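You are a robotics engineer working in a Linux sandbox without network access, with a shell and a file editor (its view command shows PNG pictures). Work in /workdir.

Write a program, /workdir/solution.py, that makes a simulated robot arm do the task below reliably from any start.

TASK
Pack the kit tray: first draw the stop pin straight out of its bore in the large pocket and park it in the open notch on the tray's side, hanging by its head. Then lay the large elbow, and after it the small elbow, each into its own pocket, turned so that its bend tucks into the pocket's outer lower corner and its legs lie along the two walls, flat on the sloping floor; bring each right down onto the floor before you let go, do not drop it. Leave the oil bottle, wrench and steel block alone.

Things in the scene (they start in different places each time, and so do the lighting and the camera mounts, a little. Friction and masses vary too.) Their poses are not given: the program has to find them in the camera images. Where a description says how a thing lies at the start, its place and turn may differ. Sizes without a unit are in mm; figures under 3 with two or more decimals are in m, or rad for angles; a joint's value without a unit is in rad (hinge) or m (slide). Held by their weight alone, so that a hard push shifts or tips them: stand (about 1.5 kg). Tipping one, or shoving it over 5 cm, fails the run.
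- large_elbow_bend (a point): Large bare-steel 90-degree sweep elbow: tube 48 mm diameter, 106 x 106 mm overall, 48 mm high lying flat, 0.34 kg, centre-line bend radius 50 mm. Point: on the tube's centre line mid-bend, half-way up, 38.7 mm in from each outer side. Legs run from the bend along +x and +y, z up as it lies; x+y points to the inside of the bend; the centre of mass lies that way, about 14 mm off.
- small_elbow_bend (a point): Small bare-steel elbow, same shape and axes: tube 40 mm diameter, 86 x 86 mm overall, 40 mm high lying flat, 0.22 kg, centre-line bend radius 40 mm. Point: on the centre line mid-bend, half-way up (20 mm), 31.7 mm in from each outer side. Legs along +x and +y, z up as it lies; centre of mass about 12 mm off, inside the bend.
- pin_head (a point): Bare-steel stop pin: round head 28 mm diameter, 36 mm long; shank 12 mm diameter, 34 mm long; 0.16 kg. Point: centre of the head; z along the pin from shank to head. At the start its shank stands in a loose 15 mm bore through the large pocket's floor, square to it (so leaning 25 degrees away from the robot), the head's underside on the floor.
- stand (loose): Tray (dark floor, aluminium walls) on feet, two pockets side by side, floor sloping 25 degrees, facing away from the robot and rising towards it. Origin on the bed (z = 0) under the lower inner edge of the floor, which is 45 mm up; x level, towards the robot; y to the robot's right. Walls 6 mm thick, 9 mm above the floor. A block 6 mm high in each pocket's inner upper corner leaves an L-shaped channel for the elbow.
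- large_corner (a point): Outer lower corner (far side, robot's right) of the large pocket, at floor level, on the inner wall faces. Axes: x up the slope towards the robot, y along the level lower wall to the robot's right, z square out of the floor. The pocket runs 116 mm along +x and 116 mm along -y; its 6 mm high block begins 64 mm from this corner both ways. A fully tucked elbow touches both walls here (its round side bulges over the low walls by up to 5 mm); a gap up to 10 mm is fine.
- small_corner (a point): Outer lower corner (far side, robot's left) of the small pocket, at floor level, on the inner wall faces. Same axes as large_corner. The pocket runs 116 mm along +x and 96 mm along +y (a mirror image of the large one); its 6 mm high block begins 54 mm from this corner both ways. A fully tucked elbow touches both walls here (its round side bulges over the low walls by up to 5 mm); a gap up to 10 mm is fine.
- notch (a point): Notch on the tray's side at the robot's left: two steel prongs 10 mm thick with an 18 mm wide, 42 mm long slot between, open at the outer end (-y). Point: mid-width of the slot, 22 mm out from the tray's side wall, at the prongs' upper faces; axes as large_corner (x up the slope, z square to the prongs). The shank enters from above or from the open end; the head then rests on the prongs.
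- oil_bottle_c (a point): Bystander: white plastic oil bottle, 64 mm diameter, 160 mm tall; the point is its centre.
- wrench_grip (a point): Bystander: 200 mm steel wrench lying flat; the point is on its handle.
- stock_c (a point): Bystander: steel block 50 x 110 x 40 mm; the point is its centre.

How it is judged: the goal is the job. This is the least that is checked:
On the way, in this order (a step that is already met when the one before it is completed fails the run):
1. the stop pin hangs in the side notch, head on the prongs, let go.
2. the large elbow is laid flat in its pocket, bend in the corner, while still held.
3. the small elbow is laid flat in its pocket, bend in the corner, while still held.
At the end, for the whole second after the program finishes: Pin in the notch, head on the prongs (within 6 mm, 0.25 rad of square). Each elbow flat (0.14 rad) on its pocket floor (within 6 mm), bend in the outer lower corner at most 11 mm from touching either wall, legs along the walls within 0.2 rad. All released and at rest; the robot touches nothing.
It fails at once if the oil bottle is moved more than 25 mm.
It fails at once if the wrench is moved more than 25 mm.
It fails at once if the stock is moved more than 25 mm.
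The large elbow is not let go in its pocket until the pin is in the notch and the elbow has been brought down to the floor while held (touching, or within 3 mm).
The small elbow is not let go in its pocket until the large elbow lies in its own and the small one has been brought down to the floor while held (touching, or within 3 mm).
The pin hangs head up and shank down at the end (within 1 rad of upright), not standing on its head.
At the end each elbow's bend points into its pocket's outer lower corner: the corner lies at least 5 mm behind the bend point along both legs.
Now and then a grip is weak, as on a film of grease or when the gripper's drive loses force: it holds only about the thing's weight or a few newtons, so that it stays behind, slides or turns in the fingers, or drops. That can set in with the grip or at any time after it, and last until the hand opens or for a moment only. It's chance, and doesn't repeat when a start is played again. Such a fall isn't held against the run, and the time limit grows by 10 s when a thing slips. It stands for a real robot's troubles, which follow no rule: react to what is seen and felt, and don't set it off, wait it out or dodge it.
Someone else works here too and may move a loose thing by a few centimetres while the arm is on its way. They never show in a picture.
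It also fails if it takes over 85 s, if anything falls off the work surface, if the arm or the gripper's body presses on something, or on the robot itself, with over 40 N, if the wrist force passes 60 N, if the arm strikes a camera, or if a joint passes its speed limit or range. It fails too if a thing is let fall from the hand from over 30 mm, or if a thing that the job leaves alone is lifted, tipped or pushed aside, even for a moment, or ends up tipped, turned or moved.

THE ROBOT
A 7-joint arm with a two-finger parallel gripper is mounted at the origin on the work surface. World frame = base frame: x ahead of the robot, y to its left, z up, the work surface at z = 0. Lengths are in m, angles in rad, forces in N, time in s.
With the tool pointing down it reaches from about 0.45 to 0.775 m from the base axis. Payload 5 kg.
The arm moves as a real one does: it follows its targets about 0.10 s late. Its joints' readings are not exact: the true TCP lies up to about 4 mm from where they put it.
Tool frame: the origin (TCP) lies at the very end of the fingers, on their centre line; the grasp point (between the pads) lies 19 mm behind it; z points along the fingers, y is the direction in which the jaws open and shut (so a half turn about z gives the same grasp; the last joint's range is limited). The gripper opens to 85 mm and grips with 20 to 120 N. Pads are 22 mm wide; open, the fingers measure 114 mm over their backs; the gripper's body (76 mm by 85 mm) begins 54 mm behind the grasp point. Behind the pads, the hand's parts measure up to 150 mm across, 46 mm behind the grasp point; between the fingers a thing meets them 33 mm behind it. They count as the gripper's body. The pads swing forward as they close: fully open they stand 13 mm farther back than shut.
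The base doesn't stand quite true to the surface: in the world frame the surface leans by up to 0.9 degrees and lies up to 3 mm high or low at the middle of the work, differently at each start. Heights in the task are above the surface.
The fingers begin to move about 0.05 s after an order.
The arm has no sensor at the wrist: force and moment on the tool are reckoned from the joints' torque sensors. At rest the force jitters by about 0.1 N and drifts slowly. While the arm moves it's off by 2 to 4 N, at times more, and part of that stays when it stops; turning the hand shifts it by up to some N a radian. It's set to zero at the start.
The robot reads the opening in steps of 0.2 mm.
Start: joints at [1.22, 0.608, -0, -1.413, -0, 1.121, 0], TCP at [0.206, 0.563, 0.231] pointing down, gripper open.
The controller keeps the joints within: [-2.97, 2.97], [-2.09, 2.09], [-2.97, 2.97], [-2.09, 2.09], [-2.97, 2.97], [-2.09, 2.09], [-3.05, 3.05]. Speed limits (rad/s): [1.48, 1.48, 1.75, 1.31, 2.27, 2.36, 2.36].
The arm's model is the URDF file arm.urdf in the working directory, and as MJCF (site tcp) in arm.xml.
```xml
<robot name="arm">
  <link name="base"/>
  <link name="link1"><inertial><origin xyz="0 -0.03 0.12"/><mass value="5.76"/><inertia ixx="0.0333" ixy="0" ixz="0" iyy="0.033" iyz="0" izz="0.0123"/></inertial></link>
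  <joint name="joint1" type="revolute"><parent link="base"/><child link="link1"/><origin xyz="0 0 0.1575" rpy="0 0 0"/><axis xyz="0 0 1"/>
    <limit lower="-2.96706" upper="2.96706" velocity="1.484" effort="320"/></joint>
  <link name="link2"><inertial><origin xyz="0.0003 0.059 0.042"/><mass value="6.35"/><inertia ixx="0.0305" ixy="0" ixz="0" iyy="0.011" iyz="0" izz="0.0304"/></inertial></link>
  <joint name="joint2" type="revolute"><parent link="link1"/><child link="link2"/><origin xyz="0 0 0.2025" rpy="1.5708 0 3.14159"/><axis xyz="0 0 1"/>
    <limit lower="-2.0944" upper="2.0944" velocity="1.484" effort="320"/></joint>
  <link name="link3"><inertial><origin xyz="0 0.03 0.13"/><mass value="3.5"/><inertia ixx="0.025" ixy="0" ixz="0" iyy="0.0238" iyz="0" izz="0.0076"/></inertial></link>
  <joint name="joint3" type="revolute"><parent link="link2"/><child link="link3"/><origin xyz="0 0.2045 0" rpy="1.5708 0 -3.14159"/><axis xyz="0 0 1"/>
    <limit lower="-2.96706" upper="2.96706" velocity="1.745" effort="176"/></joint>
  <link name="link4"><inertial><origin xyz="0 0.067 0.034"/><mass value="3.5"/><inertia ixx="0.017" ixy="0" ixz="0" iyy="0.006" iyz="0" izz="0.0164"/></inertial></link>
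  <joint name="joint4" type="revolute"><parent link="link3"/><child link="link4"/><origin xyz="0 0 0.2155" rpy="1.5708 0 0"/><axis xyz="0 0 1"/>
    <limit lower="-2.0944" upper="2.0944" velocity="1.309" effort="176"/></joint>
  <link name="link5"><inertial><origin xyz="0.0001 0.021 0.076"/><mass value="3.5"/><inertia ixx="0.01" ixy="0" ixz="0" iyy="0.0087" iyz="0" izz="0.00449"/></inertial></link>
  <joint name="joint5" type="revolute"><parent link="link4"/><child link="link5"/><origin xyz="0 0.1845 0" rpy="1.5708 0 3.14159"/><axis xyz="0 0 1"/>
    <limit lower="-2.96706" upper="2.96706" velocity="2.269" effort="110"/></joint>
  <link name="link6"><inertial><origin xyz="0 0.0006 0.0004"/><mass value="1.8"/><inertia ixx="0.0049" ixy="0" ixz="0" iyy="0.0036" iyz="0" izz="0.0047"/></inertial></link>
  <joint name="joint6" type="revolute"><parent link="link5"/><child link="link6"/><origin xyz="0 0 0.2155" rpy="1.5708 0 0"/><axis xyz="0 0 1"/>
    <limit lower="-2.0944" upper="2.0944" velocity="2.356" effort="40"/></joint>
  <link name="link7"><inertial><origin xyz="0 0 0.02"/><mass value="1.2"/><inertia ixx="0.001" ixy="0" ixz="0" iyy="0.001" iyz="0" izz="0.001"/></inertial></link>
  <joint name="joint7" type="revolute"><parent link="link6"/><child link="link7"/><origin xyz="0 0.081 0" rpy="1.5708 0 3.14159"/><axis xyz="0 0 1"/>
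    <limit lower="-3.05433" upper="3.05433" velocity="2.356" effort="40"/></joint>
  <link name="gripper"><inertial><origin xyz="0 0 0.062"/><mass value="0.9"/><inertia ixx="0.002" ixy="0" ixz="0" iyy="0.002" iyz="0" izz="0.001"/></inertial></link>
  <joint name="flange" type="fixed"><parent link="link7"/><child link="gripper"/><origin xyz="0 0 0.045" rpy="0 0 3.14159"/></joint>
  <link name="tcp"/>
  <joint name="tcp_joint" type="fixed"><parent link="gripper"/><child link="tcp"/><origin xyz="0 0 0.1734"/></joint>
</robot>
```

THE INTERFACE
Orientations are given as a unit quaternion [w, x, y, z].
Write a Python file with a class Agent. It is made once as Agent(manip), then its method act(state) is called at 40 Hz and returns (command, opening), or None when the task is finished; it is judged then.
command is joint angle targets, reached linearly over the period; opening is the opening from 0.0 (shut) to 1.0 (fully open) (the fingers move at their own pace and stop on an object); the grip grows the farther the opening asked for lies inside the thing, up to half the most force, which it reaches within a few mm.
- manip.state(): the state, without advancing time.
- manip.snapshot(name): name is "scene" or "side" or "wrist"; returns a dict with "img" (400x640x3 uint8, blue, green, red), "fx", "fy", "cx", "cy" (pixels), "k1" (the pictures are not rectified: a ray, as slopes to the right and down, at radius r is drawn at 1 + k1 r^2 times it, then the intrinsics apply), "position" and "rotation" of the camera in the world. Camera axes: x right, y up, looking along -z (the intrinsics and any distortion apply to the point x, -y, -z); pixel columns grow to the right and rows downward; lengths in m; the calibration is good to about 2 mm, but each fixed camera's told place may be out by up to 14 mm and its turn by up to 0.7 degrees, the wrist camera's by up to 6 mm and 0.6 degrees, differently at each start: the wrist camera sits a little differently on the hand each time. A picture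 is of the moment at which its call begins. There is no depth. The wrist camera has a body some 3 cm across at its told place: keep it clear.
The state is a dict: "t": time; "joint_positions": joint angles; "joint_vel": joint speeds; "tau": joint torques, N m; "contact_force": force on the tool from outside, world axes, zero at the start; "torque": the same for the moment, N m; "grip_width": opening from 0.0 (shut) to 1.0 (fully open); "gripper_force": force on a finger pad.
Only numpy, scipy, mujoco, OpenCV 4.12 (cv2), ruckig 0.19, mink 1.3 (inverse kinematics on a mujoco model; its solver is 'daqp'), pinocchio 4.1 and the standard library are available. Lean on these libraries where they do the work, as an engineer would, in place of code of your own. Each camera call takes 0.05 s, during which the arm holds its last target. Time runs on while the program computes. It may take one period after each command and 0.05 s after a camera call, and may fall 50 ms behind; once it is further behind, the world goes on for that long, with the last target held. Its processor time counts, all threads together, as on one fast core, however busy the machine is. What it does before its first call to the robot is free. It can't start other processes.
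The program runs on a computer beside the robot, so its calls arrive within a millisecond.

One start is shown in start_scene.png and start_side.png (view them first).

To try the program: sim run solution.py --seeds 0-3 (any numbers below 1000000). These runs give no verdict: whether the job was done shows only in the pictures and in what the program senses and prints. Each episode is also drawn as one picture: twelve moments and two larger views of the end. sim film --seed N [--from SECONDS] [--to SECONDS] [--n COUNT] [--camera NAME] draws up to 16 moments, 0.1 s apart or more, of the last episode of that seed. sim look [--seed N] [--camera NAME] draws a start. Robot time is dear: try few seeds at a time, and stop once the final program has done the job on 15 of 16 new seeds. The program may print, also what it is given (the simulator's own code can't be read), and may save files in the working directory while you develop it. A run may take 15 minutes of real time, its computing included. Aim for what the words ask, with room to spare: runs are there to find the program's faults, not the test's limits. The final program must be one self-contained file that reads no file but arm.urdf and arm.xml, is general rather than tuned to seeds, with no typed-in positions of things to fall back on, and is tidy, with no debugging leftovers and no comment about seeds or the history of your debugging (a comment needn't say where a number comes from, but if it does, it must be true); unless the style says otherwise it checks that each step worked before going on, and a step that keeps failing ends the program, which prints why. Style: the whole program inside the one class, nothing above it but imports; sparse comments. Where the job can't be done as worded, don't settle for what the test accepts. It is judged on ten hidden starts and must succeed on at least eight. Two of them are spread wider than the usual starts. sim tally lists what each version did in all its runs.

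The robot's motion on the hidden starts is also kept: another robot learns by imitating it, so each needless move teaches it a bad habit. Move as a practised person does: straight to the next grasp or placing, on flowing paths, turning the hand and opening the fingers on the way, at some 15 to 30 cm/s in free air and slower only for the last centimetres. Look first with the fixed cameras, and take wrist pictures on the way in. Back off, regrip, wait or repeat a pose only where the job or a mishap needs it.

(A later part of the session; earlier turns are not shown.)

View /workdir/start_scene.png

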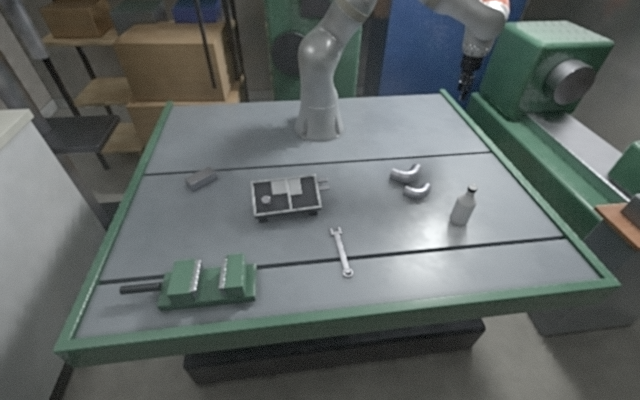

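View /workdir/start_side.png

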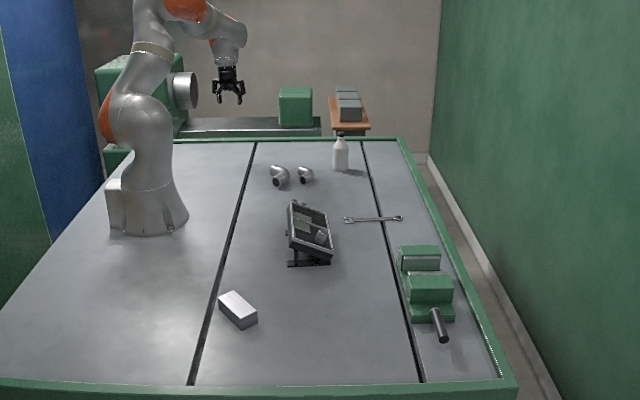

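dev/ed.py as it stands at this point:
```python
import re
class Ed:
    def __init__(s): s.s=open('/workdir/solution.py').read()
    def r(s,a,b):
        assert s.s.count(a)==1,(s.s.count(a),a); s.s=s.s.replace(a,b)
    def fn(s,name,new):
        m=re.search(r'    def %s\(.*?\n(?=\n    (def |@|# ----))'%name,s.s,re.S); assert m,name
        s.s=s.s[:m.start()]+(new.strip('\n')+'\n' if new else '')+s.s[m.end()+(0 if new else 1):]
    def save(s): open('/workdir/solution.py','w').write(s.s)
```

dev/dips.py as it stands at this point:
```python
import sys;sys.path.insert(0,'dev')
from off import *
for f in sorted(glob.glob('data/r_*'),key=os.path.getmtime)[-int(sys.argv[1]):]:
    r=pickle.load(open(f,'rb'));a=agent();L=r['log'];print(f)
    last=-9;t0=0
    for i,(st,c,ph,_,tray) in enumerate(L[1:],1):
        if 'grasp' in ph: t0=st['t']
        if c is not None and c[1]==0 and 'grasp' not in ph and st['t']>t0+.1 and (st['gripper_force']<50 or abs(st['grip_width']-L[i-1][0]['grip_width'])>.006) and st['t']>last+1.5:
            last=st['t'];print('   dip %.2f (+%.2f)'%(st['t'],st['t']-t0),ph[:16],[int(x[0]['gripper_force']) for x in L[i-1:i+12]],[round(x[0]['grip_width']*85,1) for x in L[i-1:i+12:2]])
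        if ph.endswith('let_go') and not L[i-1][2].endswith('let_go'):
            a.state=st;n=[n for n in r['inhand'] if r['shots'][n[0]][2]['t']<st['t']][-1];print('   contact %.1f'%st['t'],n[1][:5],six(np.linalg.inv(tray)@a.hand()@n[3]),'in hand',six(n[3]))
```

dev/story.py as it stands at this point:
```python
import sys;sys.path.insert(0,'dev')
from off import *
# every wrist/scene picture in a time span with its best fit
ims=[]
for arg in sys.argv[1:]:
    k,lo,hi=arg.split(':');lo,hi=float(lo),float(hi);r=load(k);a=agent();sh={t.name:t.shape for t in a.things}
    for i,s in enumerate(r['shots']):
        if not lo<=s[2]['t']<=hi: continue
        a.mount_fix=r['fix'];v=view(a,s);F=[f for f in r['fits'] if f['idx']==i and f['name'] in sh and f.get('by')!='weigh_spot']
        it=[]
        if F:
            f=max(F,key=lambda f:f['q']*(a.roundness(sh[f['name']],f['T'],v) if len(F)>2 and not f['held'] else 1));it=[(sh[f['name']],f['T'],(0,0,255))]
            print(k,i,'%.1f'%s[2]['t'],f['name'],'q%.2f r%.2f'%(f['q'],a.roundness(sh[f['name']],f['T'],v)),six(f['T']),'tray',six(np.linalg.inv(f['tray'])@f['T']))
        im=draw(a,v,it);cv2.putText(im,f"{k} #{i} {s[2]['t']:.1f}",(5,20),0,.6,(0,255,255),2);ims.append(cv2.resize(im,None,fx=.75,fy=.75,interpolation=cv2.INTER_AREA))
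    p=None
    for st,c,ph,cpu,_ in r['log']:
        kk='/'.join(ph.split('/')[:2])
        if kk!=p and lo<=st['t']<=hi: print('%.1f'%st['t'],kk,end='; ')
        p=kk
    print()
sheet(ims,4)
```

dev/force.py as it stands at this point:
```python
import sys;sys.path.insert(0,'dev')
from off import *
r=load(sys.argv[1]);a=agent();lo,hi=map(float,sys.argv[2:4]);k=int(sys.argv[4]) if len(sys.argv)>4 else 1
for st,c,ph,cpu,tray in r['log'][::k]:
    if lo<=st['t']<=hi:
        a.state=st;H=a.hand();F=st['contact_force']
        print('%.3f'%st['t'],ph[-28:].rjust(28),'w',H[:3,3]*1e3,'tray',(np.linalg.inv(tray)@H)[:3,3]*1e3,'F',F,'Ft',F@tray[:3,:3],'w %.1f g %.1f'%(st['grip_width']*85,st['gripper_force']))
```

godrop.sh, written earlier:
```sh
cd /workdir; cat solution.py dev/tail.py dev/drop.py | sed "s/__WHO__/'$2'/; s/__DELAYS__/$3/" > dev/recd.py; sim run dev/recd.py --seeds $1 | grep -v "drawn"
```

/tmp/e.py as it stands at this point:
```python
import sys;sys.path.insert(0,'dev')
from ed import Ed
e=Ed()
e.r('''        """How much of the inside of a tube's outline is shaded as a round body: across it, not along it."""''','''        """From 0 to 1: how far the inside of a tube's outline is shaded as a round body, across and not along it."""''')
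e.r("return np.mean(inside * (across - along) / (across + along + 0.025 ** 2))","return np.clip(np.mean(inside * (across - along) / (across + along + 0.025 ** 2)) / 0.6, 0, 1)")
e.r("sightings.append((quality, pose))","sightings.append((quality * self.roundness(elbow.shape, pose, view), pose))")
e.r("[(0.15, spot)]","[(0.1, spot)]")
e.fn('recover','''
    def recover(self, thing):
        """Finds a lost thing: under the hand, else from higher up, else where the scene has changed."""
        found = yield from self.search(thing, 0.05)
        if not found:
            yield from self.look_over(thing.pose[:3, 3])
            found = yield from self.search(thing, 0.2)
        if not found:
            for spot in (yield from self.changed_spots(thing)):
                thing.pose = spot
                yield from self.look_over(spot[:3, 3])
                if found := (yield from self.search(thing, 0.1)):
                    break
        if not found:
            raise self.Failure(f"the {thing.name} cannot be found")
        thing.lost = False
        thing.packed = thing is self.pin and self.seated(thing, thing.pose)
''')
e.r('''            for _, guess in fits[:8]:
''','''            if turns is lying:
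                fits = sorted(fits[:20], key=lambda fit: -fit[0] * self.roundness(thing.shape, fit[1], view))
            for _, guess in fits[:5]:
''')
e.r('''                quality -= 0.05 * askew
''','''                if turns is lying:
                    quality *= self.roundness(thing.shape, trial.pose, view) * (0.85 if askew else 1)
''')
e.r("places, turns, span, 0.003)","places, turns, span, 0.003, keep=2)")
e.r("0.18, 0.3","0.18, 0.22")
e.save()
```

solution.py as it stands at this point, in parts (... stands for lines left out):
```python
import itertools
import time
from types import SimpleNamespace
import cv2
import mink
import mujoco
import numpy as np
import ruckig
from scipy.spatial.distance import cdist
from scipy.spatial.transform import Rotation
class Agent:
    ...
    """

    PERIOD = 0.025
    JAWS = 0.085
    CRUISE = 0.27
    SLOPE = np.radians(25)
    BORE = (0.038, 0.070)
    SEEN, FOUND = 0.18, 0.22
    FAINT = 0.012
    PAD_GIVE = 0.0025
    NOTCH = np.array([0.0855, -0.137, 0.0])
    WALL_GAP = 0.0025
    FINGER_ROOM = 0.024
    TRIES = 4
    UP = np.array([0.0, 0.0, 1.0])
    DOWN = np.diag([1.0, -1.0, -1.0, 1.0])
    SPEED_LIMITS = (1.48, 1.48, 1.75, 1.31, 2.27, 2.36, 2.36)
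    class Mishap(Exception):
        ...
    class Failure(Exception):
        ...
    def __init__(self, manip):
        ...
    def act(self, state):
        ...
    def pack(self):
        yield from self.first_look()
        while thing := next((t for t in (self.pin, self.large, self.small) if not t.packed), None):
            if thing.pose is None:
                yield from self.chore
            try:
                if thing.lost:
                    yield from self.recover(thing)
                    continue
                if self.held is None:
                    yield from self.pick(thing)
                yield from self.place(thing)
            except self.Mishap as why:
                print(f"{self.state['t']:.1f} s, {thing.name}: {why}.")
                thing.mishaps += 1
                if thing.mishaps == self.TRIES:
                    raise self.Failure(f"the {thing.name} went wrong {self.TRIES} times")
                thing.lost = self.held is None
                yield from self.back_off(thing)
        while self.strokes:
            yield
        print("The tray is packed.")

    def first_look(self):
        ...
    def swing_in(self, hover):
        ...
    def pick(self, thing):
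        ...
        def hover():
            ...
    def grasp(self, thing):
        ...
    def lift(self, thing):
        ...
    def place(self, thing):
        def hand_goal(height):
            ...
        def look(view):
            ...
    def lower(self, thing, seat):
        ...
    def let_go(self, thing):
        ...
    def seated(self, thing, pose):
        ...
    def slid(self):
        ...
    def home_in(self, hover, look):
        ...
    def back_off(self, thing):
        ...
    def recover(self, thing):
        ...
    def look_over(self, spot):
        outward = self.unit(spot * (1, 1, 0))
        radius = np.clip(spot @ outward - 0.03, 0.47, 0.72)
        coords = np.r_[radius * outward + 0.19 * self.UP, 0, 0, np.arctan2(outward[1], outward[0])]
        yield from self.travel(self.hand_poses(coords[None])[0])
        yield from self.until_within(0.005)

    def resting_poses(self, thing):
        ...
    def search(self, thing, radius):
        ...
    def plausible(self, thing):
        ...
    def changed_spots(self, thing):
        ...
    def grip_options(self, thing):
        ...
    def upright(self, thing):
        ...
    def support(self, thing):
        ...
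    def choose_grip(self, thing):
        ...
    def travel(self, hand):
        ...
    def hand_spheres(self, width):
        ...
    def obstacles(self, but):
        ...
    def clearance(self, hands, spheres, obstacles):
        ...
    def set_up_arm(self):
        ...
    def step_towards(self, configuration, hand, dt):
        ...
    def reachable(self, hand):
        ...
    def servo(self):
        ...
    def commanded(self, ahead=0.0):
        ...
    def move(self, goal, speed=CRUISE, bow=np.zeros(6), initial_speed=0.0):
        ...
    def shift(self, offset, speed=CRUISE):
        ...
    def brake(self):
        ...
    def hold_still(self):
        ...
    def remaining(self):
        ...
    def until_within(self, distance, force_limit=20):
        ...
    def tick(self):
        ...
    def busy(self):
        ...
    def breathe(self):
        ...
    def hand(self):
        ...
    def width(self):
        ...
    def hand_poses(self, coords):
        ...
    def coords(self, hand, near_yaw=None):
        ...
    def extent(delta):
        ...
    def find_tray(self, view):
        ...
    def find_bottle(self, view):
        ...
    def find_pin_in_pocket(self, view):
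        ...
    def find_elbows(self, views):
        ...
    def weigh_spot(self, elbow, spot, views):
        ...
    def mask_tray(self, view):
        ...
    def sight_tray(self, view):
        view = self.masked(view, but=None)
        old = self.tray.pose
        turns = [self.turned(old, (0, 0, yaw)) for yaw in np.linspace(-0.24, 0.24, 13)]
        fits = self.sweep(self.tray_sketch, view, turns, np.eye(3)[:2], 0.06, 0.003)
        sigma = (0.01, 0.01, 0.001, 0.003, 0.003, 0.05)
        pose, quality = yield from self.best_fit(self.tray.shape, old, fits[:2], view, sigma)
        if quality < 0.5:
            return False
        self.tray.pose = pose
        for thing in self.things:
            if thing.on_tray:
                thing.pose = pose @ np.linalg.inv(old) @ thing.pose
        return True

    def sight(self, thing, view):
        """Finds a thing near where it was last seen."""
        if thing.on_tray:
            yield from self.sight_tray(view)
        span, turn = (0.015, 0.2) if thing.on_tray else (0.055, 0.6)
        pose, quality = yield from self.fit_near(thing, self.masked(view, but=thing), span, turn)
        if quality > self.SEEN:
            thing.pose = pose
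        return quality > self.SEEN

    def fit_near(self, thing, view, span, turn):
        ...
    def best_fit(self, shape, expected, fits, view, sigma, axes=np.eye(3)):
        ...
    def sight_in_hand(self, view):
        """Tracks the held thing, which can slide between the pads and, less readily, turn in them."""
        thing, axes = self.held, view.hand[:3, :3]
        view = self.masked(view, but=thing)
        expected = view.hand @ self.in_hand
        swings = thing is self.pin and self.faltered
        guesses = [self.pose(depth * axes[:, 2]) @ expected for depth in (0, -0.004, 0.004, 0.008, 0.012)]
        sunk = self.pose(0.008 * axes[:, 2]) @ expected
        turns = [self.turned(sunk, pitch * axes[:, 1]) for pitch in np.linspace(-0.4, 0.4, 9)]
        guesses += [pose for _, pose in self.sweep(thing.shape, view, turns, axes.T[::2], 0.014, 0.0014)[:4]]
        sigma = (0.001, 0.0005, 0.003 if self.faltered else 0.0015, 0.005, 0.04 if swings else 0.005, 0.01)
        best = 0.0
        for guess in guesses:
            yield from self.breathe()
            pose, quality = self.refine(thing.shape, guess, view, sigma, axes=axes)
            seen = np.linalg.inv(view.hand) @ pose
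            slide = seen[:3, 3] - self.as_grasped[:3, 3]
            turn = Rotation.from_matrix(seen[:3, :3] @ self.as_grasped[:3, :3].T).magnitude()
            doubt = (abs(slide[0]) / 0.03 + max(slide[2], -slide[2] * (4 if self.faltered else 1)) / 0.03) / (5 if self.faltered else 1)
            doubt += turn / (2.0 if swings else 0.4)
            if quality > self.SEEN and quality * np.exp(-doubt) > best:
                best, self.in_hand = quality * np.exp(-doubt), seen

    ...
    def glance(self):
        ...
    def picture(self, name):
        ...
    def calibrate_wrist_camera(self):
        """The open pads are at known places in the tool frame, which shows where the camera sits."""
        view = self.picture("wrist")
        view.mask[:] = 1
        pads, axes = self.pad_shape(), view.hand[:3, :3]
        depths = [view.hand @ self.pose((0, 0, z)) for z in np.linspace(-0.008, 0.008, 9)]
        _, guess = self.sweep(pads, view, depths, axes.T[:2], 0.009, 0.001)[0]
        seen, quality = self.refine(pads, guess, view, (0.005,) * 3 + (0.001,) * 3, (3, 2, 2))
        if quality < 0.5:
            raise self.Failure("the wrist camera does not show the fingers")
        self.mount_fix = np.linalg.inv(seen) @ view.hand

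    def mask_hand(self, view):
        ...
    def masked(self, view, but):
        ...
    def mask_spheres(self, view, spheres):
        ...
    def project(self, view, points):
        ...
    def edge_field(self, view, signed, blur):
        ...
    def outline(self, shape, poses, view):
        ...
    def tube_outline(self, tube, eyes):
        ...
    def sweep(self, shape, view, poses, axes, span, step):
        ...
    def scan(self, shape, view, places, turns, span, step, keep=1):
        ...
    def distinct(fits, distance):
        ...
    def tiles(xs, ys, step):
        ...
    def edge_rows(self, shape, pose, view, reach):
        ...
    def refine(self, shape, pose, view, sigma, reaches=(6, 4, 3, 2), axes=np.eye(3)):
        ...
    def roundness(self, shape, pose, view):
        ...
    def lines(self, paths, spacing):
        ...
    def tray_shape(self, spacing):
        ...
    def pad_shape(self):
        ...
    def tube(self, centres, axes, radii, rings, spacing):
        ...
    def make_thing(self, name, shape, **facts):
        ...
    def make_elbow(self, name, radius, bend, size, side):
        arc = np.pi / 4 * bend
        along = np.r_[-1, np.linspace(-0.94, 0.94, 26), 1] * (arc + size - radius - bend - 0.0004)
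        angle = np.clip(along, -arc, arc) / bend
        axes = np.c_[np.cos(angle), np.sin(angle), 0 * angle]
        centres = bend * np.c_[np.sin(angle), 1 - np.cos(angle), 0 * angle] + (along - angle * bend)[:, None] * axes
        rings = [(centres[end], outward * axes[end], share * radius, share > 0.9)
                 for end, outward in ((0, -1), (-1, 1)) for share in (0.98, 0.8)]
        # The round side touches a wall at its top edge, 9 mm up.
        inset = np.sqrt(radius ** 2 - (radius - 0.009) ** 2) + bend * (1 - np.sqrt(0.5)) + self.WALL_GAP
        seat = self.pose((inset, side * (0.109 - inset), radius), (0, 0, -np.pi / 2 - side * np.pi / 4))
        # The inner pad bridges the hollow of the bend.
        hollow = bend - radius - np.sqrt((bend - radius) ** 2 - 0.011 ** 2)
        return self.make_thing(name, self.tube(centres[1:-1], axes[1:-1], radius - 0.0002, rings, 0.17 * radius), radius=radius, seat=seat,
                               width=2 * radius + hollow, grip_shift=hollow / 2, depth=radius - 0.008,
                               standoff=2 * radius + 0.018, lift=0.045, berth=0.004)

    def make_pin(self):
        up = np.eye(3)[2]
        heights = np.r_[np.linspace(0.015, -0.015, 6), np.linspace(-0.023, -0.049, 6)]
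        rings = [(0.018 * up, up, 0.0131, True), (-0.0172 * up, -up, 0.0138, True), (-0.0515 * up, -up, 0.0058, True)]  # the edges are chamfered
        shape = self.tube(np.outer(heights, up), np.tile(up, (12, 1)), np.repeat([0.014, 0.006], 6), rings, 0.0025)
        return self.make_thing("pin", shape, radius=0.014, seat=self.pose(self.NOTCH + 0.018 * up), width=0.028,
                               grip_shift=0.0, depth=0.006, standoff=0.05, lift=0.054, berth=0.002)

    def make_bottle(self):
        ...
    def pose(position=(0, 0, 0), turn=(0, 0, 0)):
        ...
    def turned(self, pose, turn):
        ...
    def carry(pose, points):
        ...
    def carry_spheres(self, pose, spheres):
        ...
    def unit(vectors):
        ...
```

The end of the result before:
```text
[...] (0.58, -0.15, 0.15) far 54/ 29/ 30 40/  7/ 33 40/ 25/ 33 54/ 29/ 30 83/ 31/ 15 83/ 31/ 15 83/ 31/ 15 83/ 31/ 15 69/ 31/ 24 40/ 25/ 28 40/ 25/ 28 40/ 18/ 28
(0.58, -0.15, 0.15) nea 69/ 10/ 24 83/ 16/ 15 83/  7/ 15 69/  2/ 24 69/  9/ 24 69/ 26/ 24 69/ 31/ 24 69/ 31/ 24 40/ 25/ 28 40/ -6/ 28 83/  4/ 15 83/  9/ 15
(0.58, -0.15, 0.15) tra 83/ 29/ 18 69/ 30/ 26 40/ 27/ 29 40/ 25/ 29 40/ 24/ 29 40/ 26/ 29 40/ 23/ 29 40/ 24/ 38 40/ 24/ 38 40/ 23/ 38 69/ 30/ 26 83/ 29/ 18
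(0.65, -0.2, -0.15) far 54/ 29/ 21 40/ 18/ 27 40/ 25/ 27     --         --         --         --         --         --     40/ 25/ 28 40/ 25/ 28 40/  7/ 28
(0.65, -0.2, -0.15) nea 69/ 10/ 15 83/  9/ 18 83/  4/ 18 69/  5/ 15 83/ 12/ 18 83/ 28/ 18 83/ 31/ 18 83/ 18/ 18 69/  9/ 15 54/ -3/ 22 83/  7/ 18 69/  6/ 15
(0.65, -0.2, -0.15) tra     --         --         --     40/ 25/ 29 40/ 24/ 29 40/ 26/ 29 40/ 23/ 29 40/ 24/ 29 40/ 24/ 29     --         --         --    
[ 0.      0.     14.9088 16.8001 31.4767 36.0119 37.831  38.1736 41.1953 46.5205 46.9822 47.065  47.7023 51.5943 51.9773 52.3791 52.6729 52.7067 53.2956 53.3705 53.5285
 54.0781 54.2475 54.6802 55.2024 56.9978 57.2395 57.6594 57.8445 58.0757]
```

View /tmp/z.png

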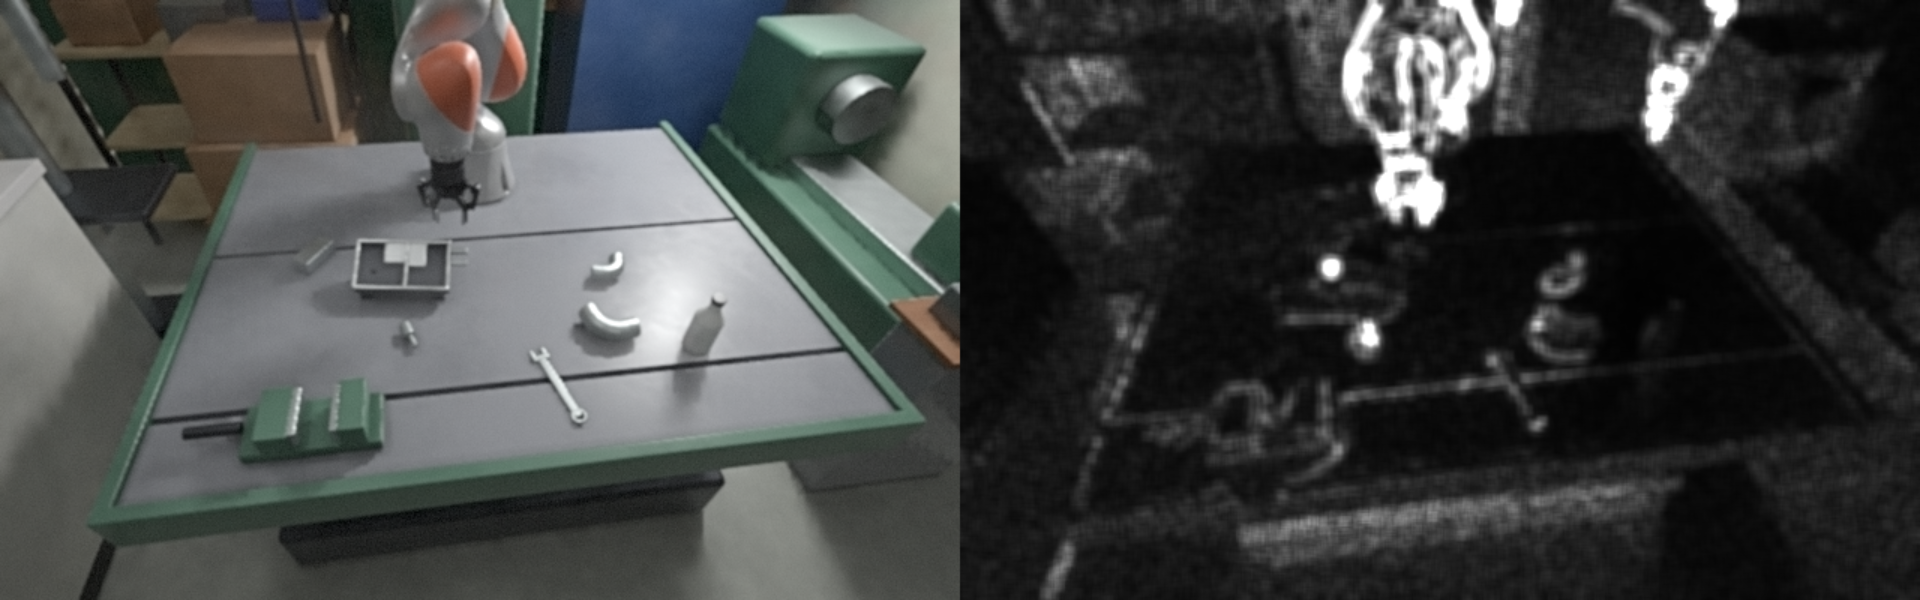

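```bash
cd /workdir; export OPENBLAS_NUM_THREADS=1; cat > /tmp/e.py <<'E'
import sys;sys.path.insert(0,'dev')
from ed import Ed
e=Ed()
e.fn('recover','''
    def recover(self, thing):
        """Finds a lost thing: under the hand, or else where the scene has changed."""
        lost_at = thing.pose[:3, 3]
        view = yield from self.glance()
        if not (yield from self.search(thing, view, lost_at, 0.04)):
            for spot in self.changed_spots(thing, lost_at) + [lost_at]:
                yield from self.look_over(spot)
                if (yield from self.search(thing, (yield from self.glance()), spot, 0.09)):
                    break
            else:
                raise self.Failure(f"the {thing.name} cannot be found")
        thing.lost = False
        thing.packed = (thing.packed or thing is self.pin) and self.seated(thing, thing.pose)
        for other in self.things:
            if other is not thing and other.packed and np.linalg.norm(other.pose[:3, 3] - lost_at) < 0.12:
                if self.in_sight(other, view):
                    other.lost = not ((yield from self.sight(other, view)) and self.seated(other, other.pose))

    def in_sight(self, thing, view):
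        pixels = self.project(view, self.carry(thing.pose, thing.shape.centres)).astype(np.float32)
        return cv2.remap(self.masked(view, but=thing).mask, pixels[None], None, cv2.INTER_NEAREST).mean() > 0.8
''')
e.r("if not t.packed), None)","if t.lost or not t.packed), None)")
e.fn('search','''
    def search(self, thing, view, spot, radius):
        """Looks for a thing near a spot, in each of the ways it may have come to rest."""
        yield from self.sight_tray(view)
        view = self.masked(view, but=thing)
        beside_tray, between_walls = self.masked(view, but=thing), self.masked(view, but=thing)
        self.mask_tray(beside_tray)
        edges = self.project(view, self.carry(self.tray.pose, self.tray_shape(0.001).points))
        for u, v in edges.astype(int):
            cv2.circle(between_walls.mask, (u, v), 3, 0, -1)
        tray, lying = self.tray.pose, self.resting_poses(thing)
        bed = [self.pose((*(spot[:2] + offset), 0)) for offset in self.tiles((-0.12, 0.12), (-0.12, 0.12), 0.06)]
        floor = [tray @ self.pose((x, y, 0.003)) for x, y in self.tiles((0.03, 0.09), (-0.12, 0.12), 0.06)]
        ways = [(bed, lying, beside_tray, False, False), (floor, lying, between_walls, True, True)]
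        if thing is self.pin:
            holes = [tray @ self.pose((*hole, 0)) for hole in (self.BORE, self.NOTCH[:2])]
            ways.append((holes, [self.pose((0, 0, 0.018))], between_walls, True, False))
        best, found = thing.convincing, None
        for places, turns, clear, on_tray, askew in ways:
            places = [place for place in places if np.linalg.norm(place[:2, 3] - spot[:2]) < radius + 0.045]
            span, step = (0.03, 0.16 * thing.radius) if turns is lying else (0.004, 0.001)

            def body(pose):
                return self.roundness(thing.shape, pose, view) if turns is lying else 1

            fits = yield from self.scan(thing.shape, clear, places, turns, span, step, keep=2)
            for _, guess in sorted(fits[:16], key=lambda fit: -fit[0] * body(fit[1]))[:4]:
                trial = SimpleNamespace(**{**vars(thing), "pose": guess, "on_tray": on_tray, "askew": askew})
                trial.pose, quality = yield from self.fit_near(trial, clear, 0.006, 0.2)
                evidence = quality * body(trial.pose) * (0.9 if askew else 1)
                if evidence > best and self.supported(trial):
                    best, found = evidence, trial
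        if found:
            thing.pose, thing.on_tray, thing.askew = found.pose, found.on_tray, found.askew
        return found is not None
''')
e.fn('plausible','''
    def supported(self, thing):
        x, y, _, _ = np.linalg.solve(self.tray.pose, thing.pose[:, 3])
        return not thing.on_tray or (-0.015 < x < 0.13 and -0.16 < y < 0.12)
''')
e.fn('changed_spots','''
    def changed_spots(self, thing, lost_at):
        """The spots where the scene picture shows something that the first one did not, the likeliest first."""
        view = self.masked(self.picture("scene"), but=thing)
        joints = np.vstack([self.arm.data.xpos, self.hand()[:3, 3]])
        links = np.linspace(joints[:-1], joints[1:], 6).reshape(-1, 3)
        self.mask_spheres(view, np.c_[links, np.full(len(links), 0.09)])
        now, first = np.log(view.image[..., 0]), np.log(self.first_scene.image[..., 0])
        change, detail, old_detail = (cv2.blur(abs(image - cv2.blur(image, (9, 9))), (9, 9))
                                      for image in (now - first, now, first))
        new = view.mask * (change - np.maximum(old_detail - detail, 0))
        bed = self.tiles((0.3, 0.9), (-0.6, 0.6), 0.01)
        spots = np.c_[bed, np.full(len(bed), thing.radius)]
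        scores = cv2.remap(new, self.project(view, spots[None]).astype(np.float32), None, cv2.INTER_LINEAR)[0]
        scores = scores * np.exp(-np.linalg.norm(spots - lost_at, axis=1) / 0.5)
        ranked = [(scores[i], self.pose(spots[i])) for i in np.argsort(-scores)[:300]]
        return [pose[:3, 3] for _, pose in self.distinct(ranked, 0.1)[:3]]
''')
e.r("    SEEN, FOUND = 0.18, 0.22\n","")
e.r("if quality > self.SEEN:\n            thing.pose = pose\n        return quality > self.SEEN","seen = quality > 0.85 * thing.convincing\n        if seen:\n            thing.pose = pose\n        return seen")
e.r("if quality > self.SEEN and","if quality > 0.7 * thing.convincing and")
e.r("berth=0.004)","berth=0.004, convincing=0.21)");e.r("berth=0.002)","berth=0.002, convincing=0.28)")
e.r("        if quality < 0.5:\n            return False\n        self.tray.pose","        if quality < (0.35 if np.linalg.norm(pose[:3, 3] - old[:3, 3]) < 0.004 else 0.52):\n            return False\n        self.tray.pose")
e.r("radius = np.clip(spot @ outward - 0.03, 0.47, 0.72)","radius = np.clip(spot @ outward - 0.05, 0.47, 0.72)")
e.r("0.19 * self.UP","0.18 * self.UP")
e.save()
E
python /tmp/e.py; bash dev/godrop.sh 13-16 pin "[0.7,0.9,1.2,1.6]"; bash dev/godrop.sh 17-20 large "[0.8,1.3,1.7,2.0]"
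```

```text
seed 13: ran (33.89 s, 0.22 s of it while the program computed)
  peaks (forces smoothed over 0.04 s; joint_speed as a share of its limit): {'wrist_N': 17.84, 'joint_speed': 0.8}; upsets: ['large_elbow was moved 32 mm at 18.7 s']
  printed:
    forced drop at 6.1833
    6.7 s, pin: it slipped out of the fingers.
    12.0 s, pin: it slipped out of the fingers.
    The tray is packed.
    key 13760848
seed 14: ran (26.21 s, 0.31 s of it while the program computed)
  peaks (forces smoothed over 0.04 s; joint_speed as a share of its limit): {'wrist_N': 19.98, 'joint_speed': 0.52}
  printed:
    5.5 s, pin: it slipped out of the fingers.
    forced drop at 6.1583000000000006
    The tray is packed.
    key 13589302
seed 15: ran (33.03 s, 0.16 s of it while the program computed)
  peaks (forces smoothed over 0.04 s; joint_speed as a share of its limit): {'wrist_N': 19.31, 'joint_speed': 0.8}
  printed:
    7.0 s, pin: the grip faltered.
    forced drop at 6.8833
    7.6 s, pin: it slipped out of the fingers.
    The tray is packed.
    key 13453863
seed 16: ran (39.47 s, 0.27 s of it while the program computed)
  peaks (forces smoothed over 0.04 s; joint_speed as a share of its limit): {'wrist_N': 30.81, 'joint_speed': 0.8}; upsets: ['large_elbow was moved 20 mm at 2.4 s']
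  printed:
    forced drop at 5.7
    6.2 s, pin: it slipped out of the fingers.
    9.9 s, pin: the pictures do not settle where to go.
    The tray is packed.
    key 13768997
4 run
seed 17: ran (26.71 s, 0.31 s of it while the program computed)
  peaks (forces smoothed over 0.04 s; joint_speed as a share of its limit): {'wrist_N': 14.7, 'joint_speed': 0.54}
  printed:
    11.0 s, large elbow: it slipped out of the fingers.
    forced drop at 12.2083
    The tray is packed.
    key 13624414
seed 18: ran (35.46 s, 0.26 s of it while the program computed)
  peaks (forces smoothed over 0.04 s; joint_speed as a share of its limit): {'wrist_N': 23.64, 'joint_speed': 0.64}; upsets: ['large_elbow was moved 35 mm at 9.5 s']
  printed:
    forced drop at 12.183300000000001
    12.7 s, large elbow: it slipped out of the fingers.
    16.3 s, large elbow: it slipped out of the fingers.
    26.5 s, small elbow: it slipped out of the fingers.
    The tray is packed.
    key 13510136
seed 19: ran (34.2 s, 0.1 s of it while the program computed)
  peaks (forces smoothed over 0.04 s; joint_speed as a share of its limit): {'wrist_N': 19.99, 'joint_speed': 0.8}
  printed:
    forced drop at 12.5
    13.0 s, large elbow: it slipped out of the fingers.
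    The tray is packed.
    key 13682285
seed 20: ran (21.88 s, 0.26 s of it while the program computed)
  peaks (forces smoothed over 0.04 s; joint_speed as a share of its limit): {'wrist_N': 46.39, 'joint_speed': 0.8}; upsets: ['large_elbow was moved 26 mm at 2.2 s']
  printed:
    forced drop at 12.1083
    12.6 s, large elbow: it slipped out of the fingers.
    17.1 s, large elbow: the hand met resistance.
    18.9 s, large elbow: the hand met resistance.
    20.6 s, large elbow: the hand met resistance.
    Stopped: the large elbow went wrong 4 times.
    key 13507901
4 run
```

```bash
cd /workdir; export OPENBLAS_NUM_THREADS=1; python dev/dips.py 8 | sed 's/np.float64//g' | grep -v contact; python dev/story.py 13507901:12:22 13768997:6:21; python dev/force.py 13507901 16.5 17.3 3
```

View /tmp/z.png

```text
data/r_13589302.pkl
   dip 5.21 (+0.28) pick/lift/until_ [59, 30, 14, 8, 6, 5, 5, 4, 2, 0, 0, 0, 0] [26.1, 27.4, 27.4, 27.4, 27.0, 19.7, 11.7]
data/r_13768997.pkl
   dip 5.86 (+1.08) place/home_in/gl [59, 0, 0, 0, 0, 0, 0, 0, 0, 0, 0, 0, 0] [26.1, 28.9, 29.2, 29.2, 29.2, 23.1, 7.1]
   dip 35.74 (+1.77) place/home_in/un [64, 26, 20, 46, 60, 60, 60, 60, 60, 60, 60, 60, 60] [40.0, 41.3, 39.7, 39.7, 39.7, 39.7, 39.7]
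data/r_13453863.pkl
   dip 6.98 (+1.72) back_off [59, 0, 0, 0, 0, 0, 0, 0, 0, 0, 0, 0, 0] [26.1, 28.9, 29.2, 29.2, 29.2, 29.2, 29.2]
data/r_13760848.pkl
   dip 6.28 (+0.82) place/home_in/un [58, 0, 0, 0, 0, 0, 0, 0, 0, 0, 0, 0, 0] [26.1, 29.4, 29.6, 29.6, 29.6, 29.6, 29.6]
   dip 11.82 (+0.28) pick/lift/until_ [57, 21, 10, 4, 0, 1, 0, 0, 0, 0, 0, 0, 0] [25.5, 27.2, 27.2, 11.9, 3.9, 0.2, 6.0]
data/r_13507901.pkl
   dip 12.21 (+1.42) place/home_in/un [57, 1, 0, 0, 0, 0, 0, 0, 0, 0, 0, 0, 0] [47.7, 50.8, 51.0, 51.0, 51.0, 51.0, 51.0]
data/r_13624414.pkl
   dip 10.76 (+0.28) pick/lift/until_ [63, 34, 22, 17, 2, 4, 4, 6, 4, 0, 0, 0, 0] [47.5, 48.6, 47.9, 44.5, 37.1, 29.2, 35.2]
data/r_13682285.pkl
   dip 12.60 (+1.42) place/home_in/un [57, 0, 0, 0, 0, 0, 0, 0, 0, 0, 0, 0, 0] [47.7, 50.8, 51.0, 51.0, 51.0, 51.0, 51.0]
data/r_13510136.pkl
   dip 12.28 (+0.93) place/home_in/un [57, 0, 0, 0, 0, 0, 0, 0, 0, 0, 0, 0, 0] [47.7, 50.8, 51.0, 51.0, 51.0, 51.0, 51.0]
   dip 16.03 (+0.28) pick/lift/until_ [62, 35, 17, 13, 2, 2, 3, 5, 4, 0, 0, 0, 0] [47.5, 48.8, 48.4, 45.1, 38.0, 30.2, 36.1]
   dip 26.26 (+0.27) pick/lift/until_ [64, 35, 16, 12, 0, 3, 3, 0, 0, 0, 0, 0, 0] [40.0, 41.5, 41.3, 34.8, 26.8, 25.3, 32.4]
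13507901 15 13.5 large elbow q0.30 r0.53 [493.4  -0.2  24.6   0.    0.   65.3] tray [  91.2 -150.6  -64.2  -22.6  -10.7 -112.3]
13507901 17 14.9 large elbow q0.28 r0.81 [489.2   0.8  23.4  -0.   -0.   67.7] tray [  94.4 -150.4  -66.7  -23.1   -9.5 -110.1]
13507901 18 16.2 large elbow q0.34 r0.87 [488.3   0.6  22.6  -0.   -0.   67.9] tray [  95.  -150.2  -67.8  -23.1   -9.4 -110. ]
13507901 19 16.7 large elbow q0.42 r0.79 [488.2  -0.4  22.6  -0.   -0.   68. ] tray [  95.1 -149.2  -67.8  -23.1   -9.4 -109.8]
13507901 20 17.6 large elbow q0.51 r0.52 [488.6   0.1  23.2  -0.1   0.   68.2] tray [  94.5 -156.1  -67.9  -23.2   -9.3 -109.9]
13507901 21 18.2 large elbow q0.52 r0.56 [488.6   0.1  23.5  -0.2   0.1  68.3] tray [  94.6 -156.1  -67.6  -23.3   -9.2 -109.8]
13507901 22 18.5 large elbow q0.53 r0.59 [488.5  -0.2  23.3  -0.3   0.1  68.2] tray [  94.7 -155.8  -67.9  -23.4   -9.3 -109.9]
13507901 23 19.4 large elbow q0.46 r0.83 [488.7  -0.3  23.4  -0.1  -0.   68.2] tray [  94.9 -159.5  -67.9  -23.1   -9.4 -109.9]
13507901 24 19.9 large elbow q0.47 r0.81 [488.6  -0.4  23.3  -0.1  -0.1  68.2] tray [  94.9 -159.5  -67.9  -23.2   -9.4 -109.9]
13507901 25 20.1 large elbow q0.48 r0.82 [488.6  -0.4  23.4  -0.2  -0.1  68.1] tray [  94.9 -159.4  -67.9  -23.2   -9.5 -109.9]
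12.6 back_off; 13.5 recover/glance; 13.5 recover/search; 14.0 recover/look_over; 14.9 recover/glance; 14.9 recover/search; 15.6 pick/travel; 15.6 pick/home_in; 16.8 pick/until_within; 17.1 back_off; 17.6 recover/glance; 17.6 recover/search; 18.1 pick/travel; 18.1 pick/home_in; 18.6 pick/until_within; 18.9 back_off; 19.4 recover/glance; 19.4 recover/search; 19.9 pick/travel; 19.9 pick/home_in; 20.3 pick/until_within; 20.6 ; 
13768997 10 7.0 pin q0.30 r1.00 [ 518.1   -0.9   14.    -1.   -90.  -111.2] tray [-17.  -85.4 -28.8  71.  -64.8   1.7]
13768997 11 8.4 pin q0.27 r0.22 [487.1  -5.   14.1 174.6 -90.   90.7] tray [ 10.7 -78.8 -41.7  88.5 -64.8   1.7]
13768997 12 9.0 pin q0.19 r0.00 [488.8  -0.2  13.3 172.5 -90.   95.4] tray [  9.2 -83.7 -41.9  91.2 -64.8   1.6]
13768997 13 9.2 pin q0.20 r0.00 [489.9 -41.2  15.7   3.3 -90.  -95.9] tray [  6.  -42.9 -38.2  90.5 -64.8   1.8]
13768997 14 9.3 pin q0.25 r0.00 [488.8 -44.3  16.6 159.9 -90.  108.5] tray [  7.1 -39.7 -37.8  91.7 -64.8   1.7]
13768997 15 9.8 pin q0.29 r0.00 [487.8 -75.4  18.4 134.3 -90.  132.6] tray [  6.3  -8.6 -35.9  90.1 -64.8   1.7]
13768997 16 10.3 pin q0.25 r1.00 [465.7 -23.7  88.9  42.9 -67.1  -7.7] tray [  60.3  -57.4   17.3 -177.9  -87.1   38.5]
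13768997 18 12.5 pin q0.24 r0.89 [ 481.  -210.8   82.7    0.7  -25.1 -177.9] tray [41.8 76.5 18.  -0.   0.   0. ]
13768997 19 13.8 pin q0.15 r0.68 [ 433.  -234.2  104.4   -0.2  -64.8    3.6] tray [ 95.1  98.   16.9  95.4 -90.   85.7]
13768997 20 15.4 pin q0.43 r0.48 [ 435.4 -253.1   14.    -0.2  -90.    36.2] tray [  55.5  114.7  -65.1 -147.6  -64.8    1.4]
13768997 21 17.1 pin q0.48 r0.95 [636.8  -9.7  13.9   0.3 -89.9  35.2] tray [-135.8 -119.    27.6 -147.9  -64.8    1.2]
13768997 22 18.5 pin q0.39 r0.94 [636.1  -9.3  12.9   0.2 -89.9  35.3] tray [-135.6 -119.5   26.5 -147.8  -64.8    1.2]
13768997 23 18.9 pin q0.35 r1.00 [635.1  -9.   12.3   0.8 -89.9  32. ] tray [-135.  -119.8   25.5 -150.4  -64.9    1.1]
13768997 24 19.1 pin q0.38 r1.00 [635.2  -8.9  11.3   0.5 -89.8  32.5] tray [-135.5 -119.9   24.7 -150.2  -64.9    1. ]
13768997 25 20.3 pin q0.38 r0.94 [635.   -9.1  26.8 -17.1 -89.8  50.1] tray [-128.6 -119.6   38.6 -150.1  -64.9    1. ]
6.2 back_off; 7.0 recover/glance; 7.0 recover/search; 7.6 pick/choose_grip; 7.6 pick/home_in; 9.9 back_off; 10.3 recover/glance; 10.3 recover/search; 10.9 recover/look_over; 12.5 recover/glance; 12.5 recover/search; 13.3 recover/look_over; 13.8 recover/glance; 13.8 recover/search; 14.6 recover/look_over; 15.4 recover/glance; 15.4 recover/search; 16.0 recover/look_over; 17.1 recover/glance; 17.1 recover/search; 17.9 pick/choose_grip; 18.0 pick/home_in; 19.2 pick/until_within; 19.7 pick/grasp; 20.0 pick/lift; 20.5 place/home_in; 
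16.508 ck/home_in/until_within/tick w [505.3  13.9 174.1] tray [ 143.2 -162.4   76.9] F [1.9 1.  2.3] Ft [-0.8 -1.   2.9] w 74.5 g 0.0
16.583 ck/home_in/until_within/tick w [503.3  15.7 158.5] tray [ 138.5 -164.3   61.9] F [1.4 0.5 1.5] Ft [-0.7 -0.5  1.9] w 74.5 g 0.0
16.658 ck/home_in/until_within/tick w [501.4  17.6 139.7] tray [ 132.3 -166.4   44.1] F [1.8 1.8 0.9] Ft [-1.3 -1.8  1.5] w 74.5 g 0.0
16.733 ar/best_fit/best_fit/breathe w [499.6  19.4 119. ] tray [ 125.2 -168.3   24.5] F [ 1.5  2.  -0.3] Ft [-1.5 -2.   0.3] w 74.5 g 0.0
16.858       pick/until_within/tick w [497.1  21.6  89.3] tray [ 115.1 -170.7   -3.4] F [ 0.   0.6 -1.1] Ft [-0.5 -0.6 -1. ] w 74.5 g 0.0
16.933       pick/until_within/tick w [496.2  22.2  78. ] tray [ 111.2 -171.4  -14. ] F [ 1.4  1.7 -3. ] Ft [-2.5 -1.7 -2.1] w 74.5 g 0.0
17.008       pick/until_within/tick w [495.7  21.8  71.9] tray [ 109.1 -171.   -19.8] F [ 1.1  2.5 -0.7] Ft [-1.2 -2.5 -0.2] w 74.5 g 0.0
17.083       pick/until_within/tick w [495.  20.  67.] tray [ 107.6 -169.2  -24.5] F [1.  5.1 8.4] Ft [ 2.6 -5.   8. ] w 74.5 g 4.7
17.158                     back_off w [495.   18.   62.7] tray [ 105.9 -167.3  -28.5] F [ 0.6  6.  22. ] Ft [ 8.7 -5.8 20.3] w 74.5 g 13.6
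17.233                     back_off w [494.7  18.5  64.3] tray [ 106.8 -167.8  -27.2] F [ 0.3 -1.4  7.1] Ft [2.7 1.5 6.5] w 74.5 g 3.1
```

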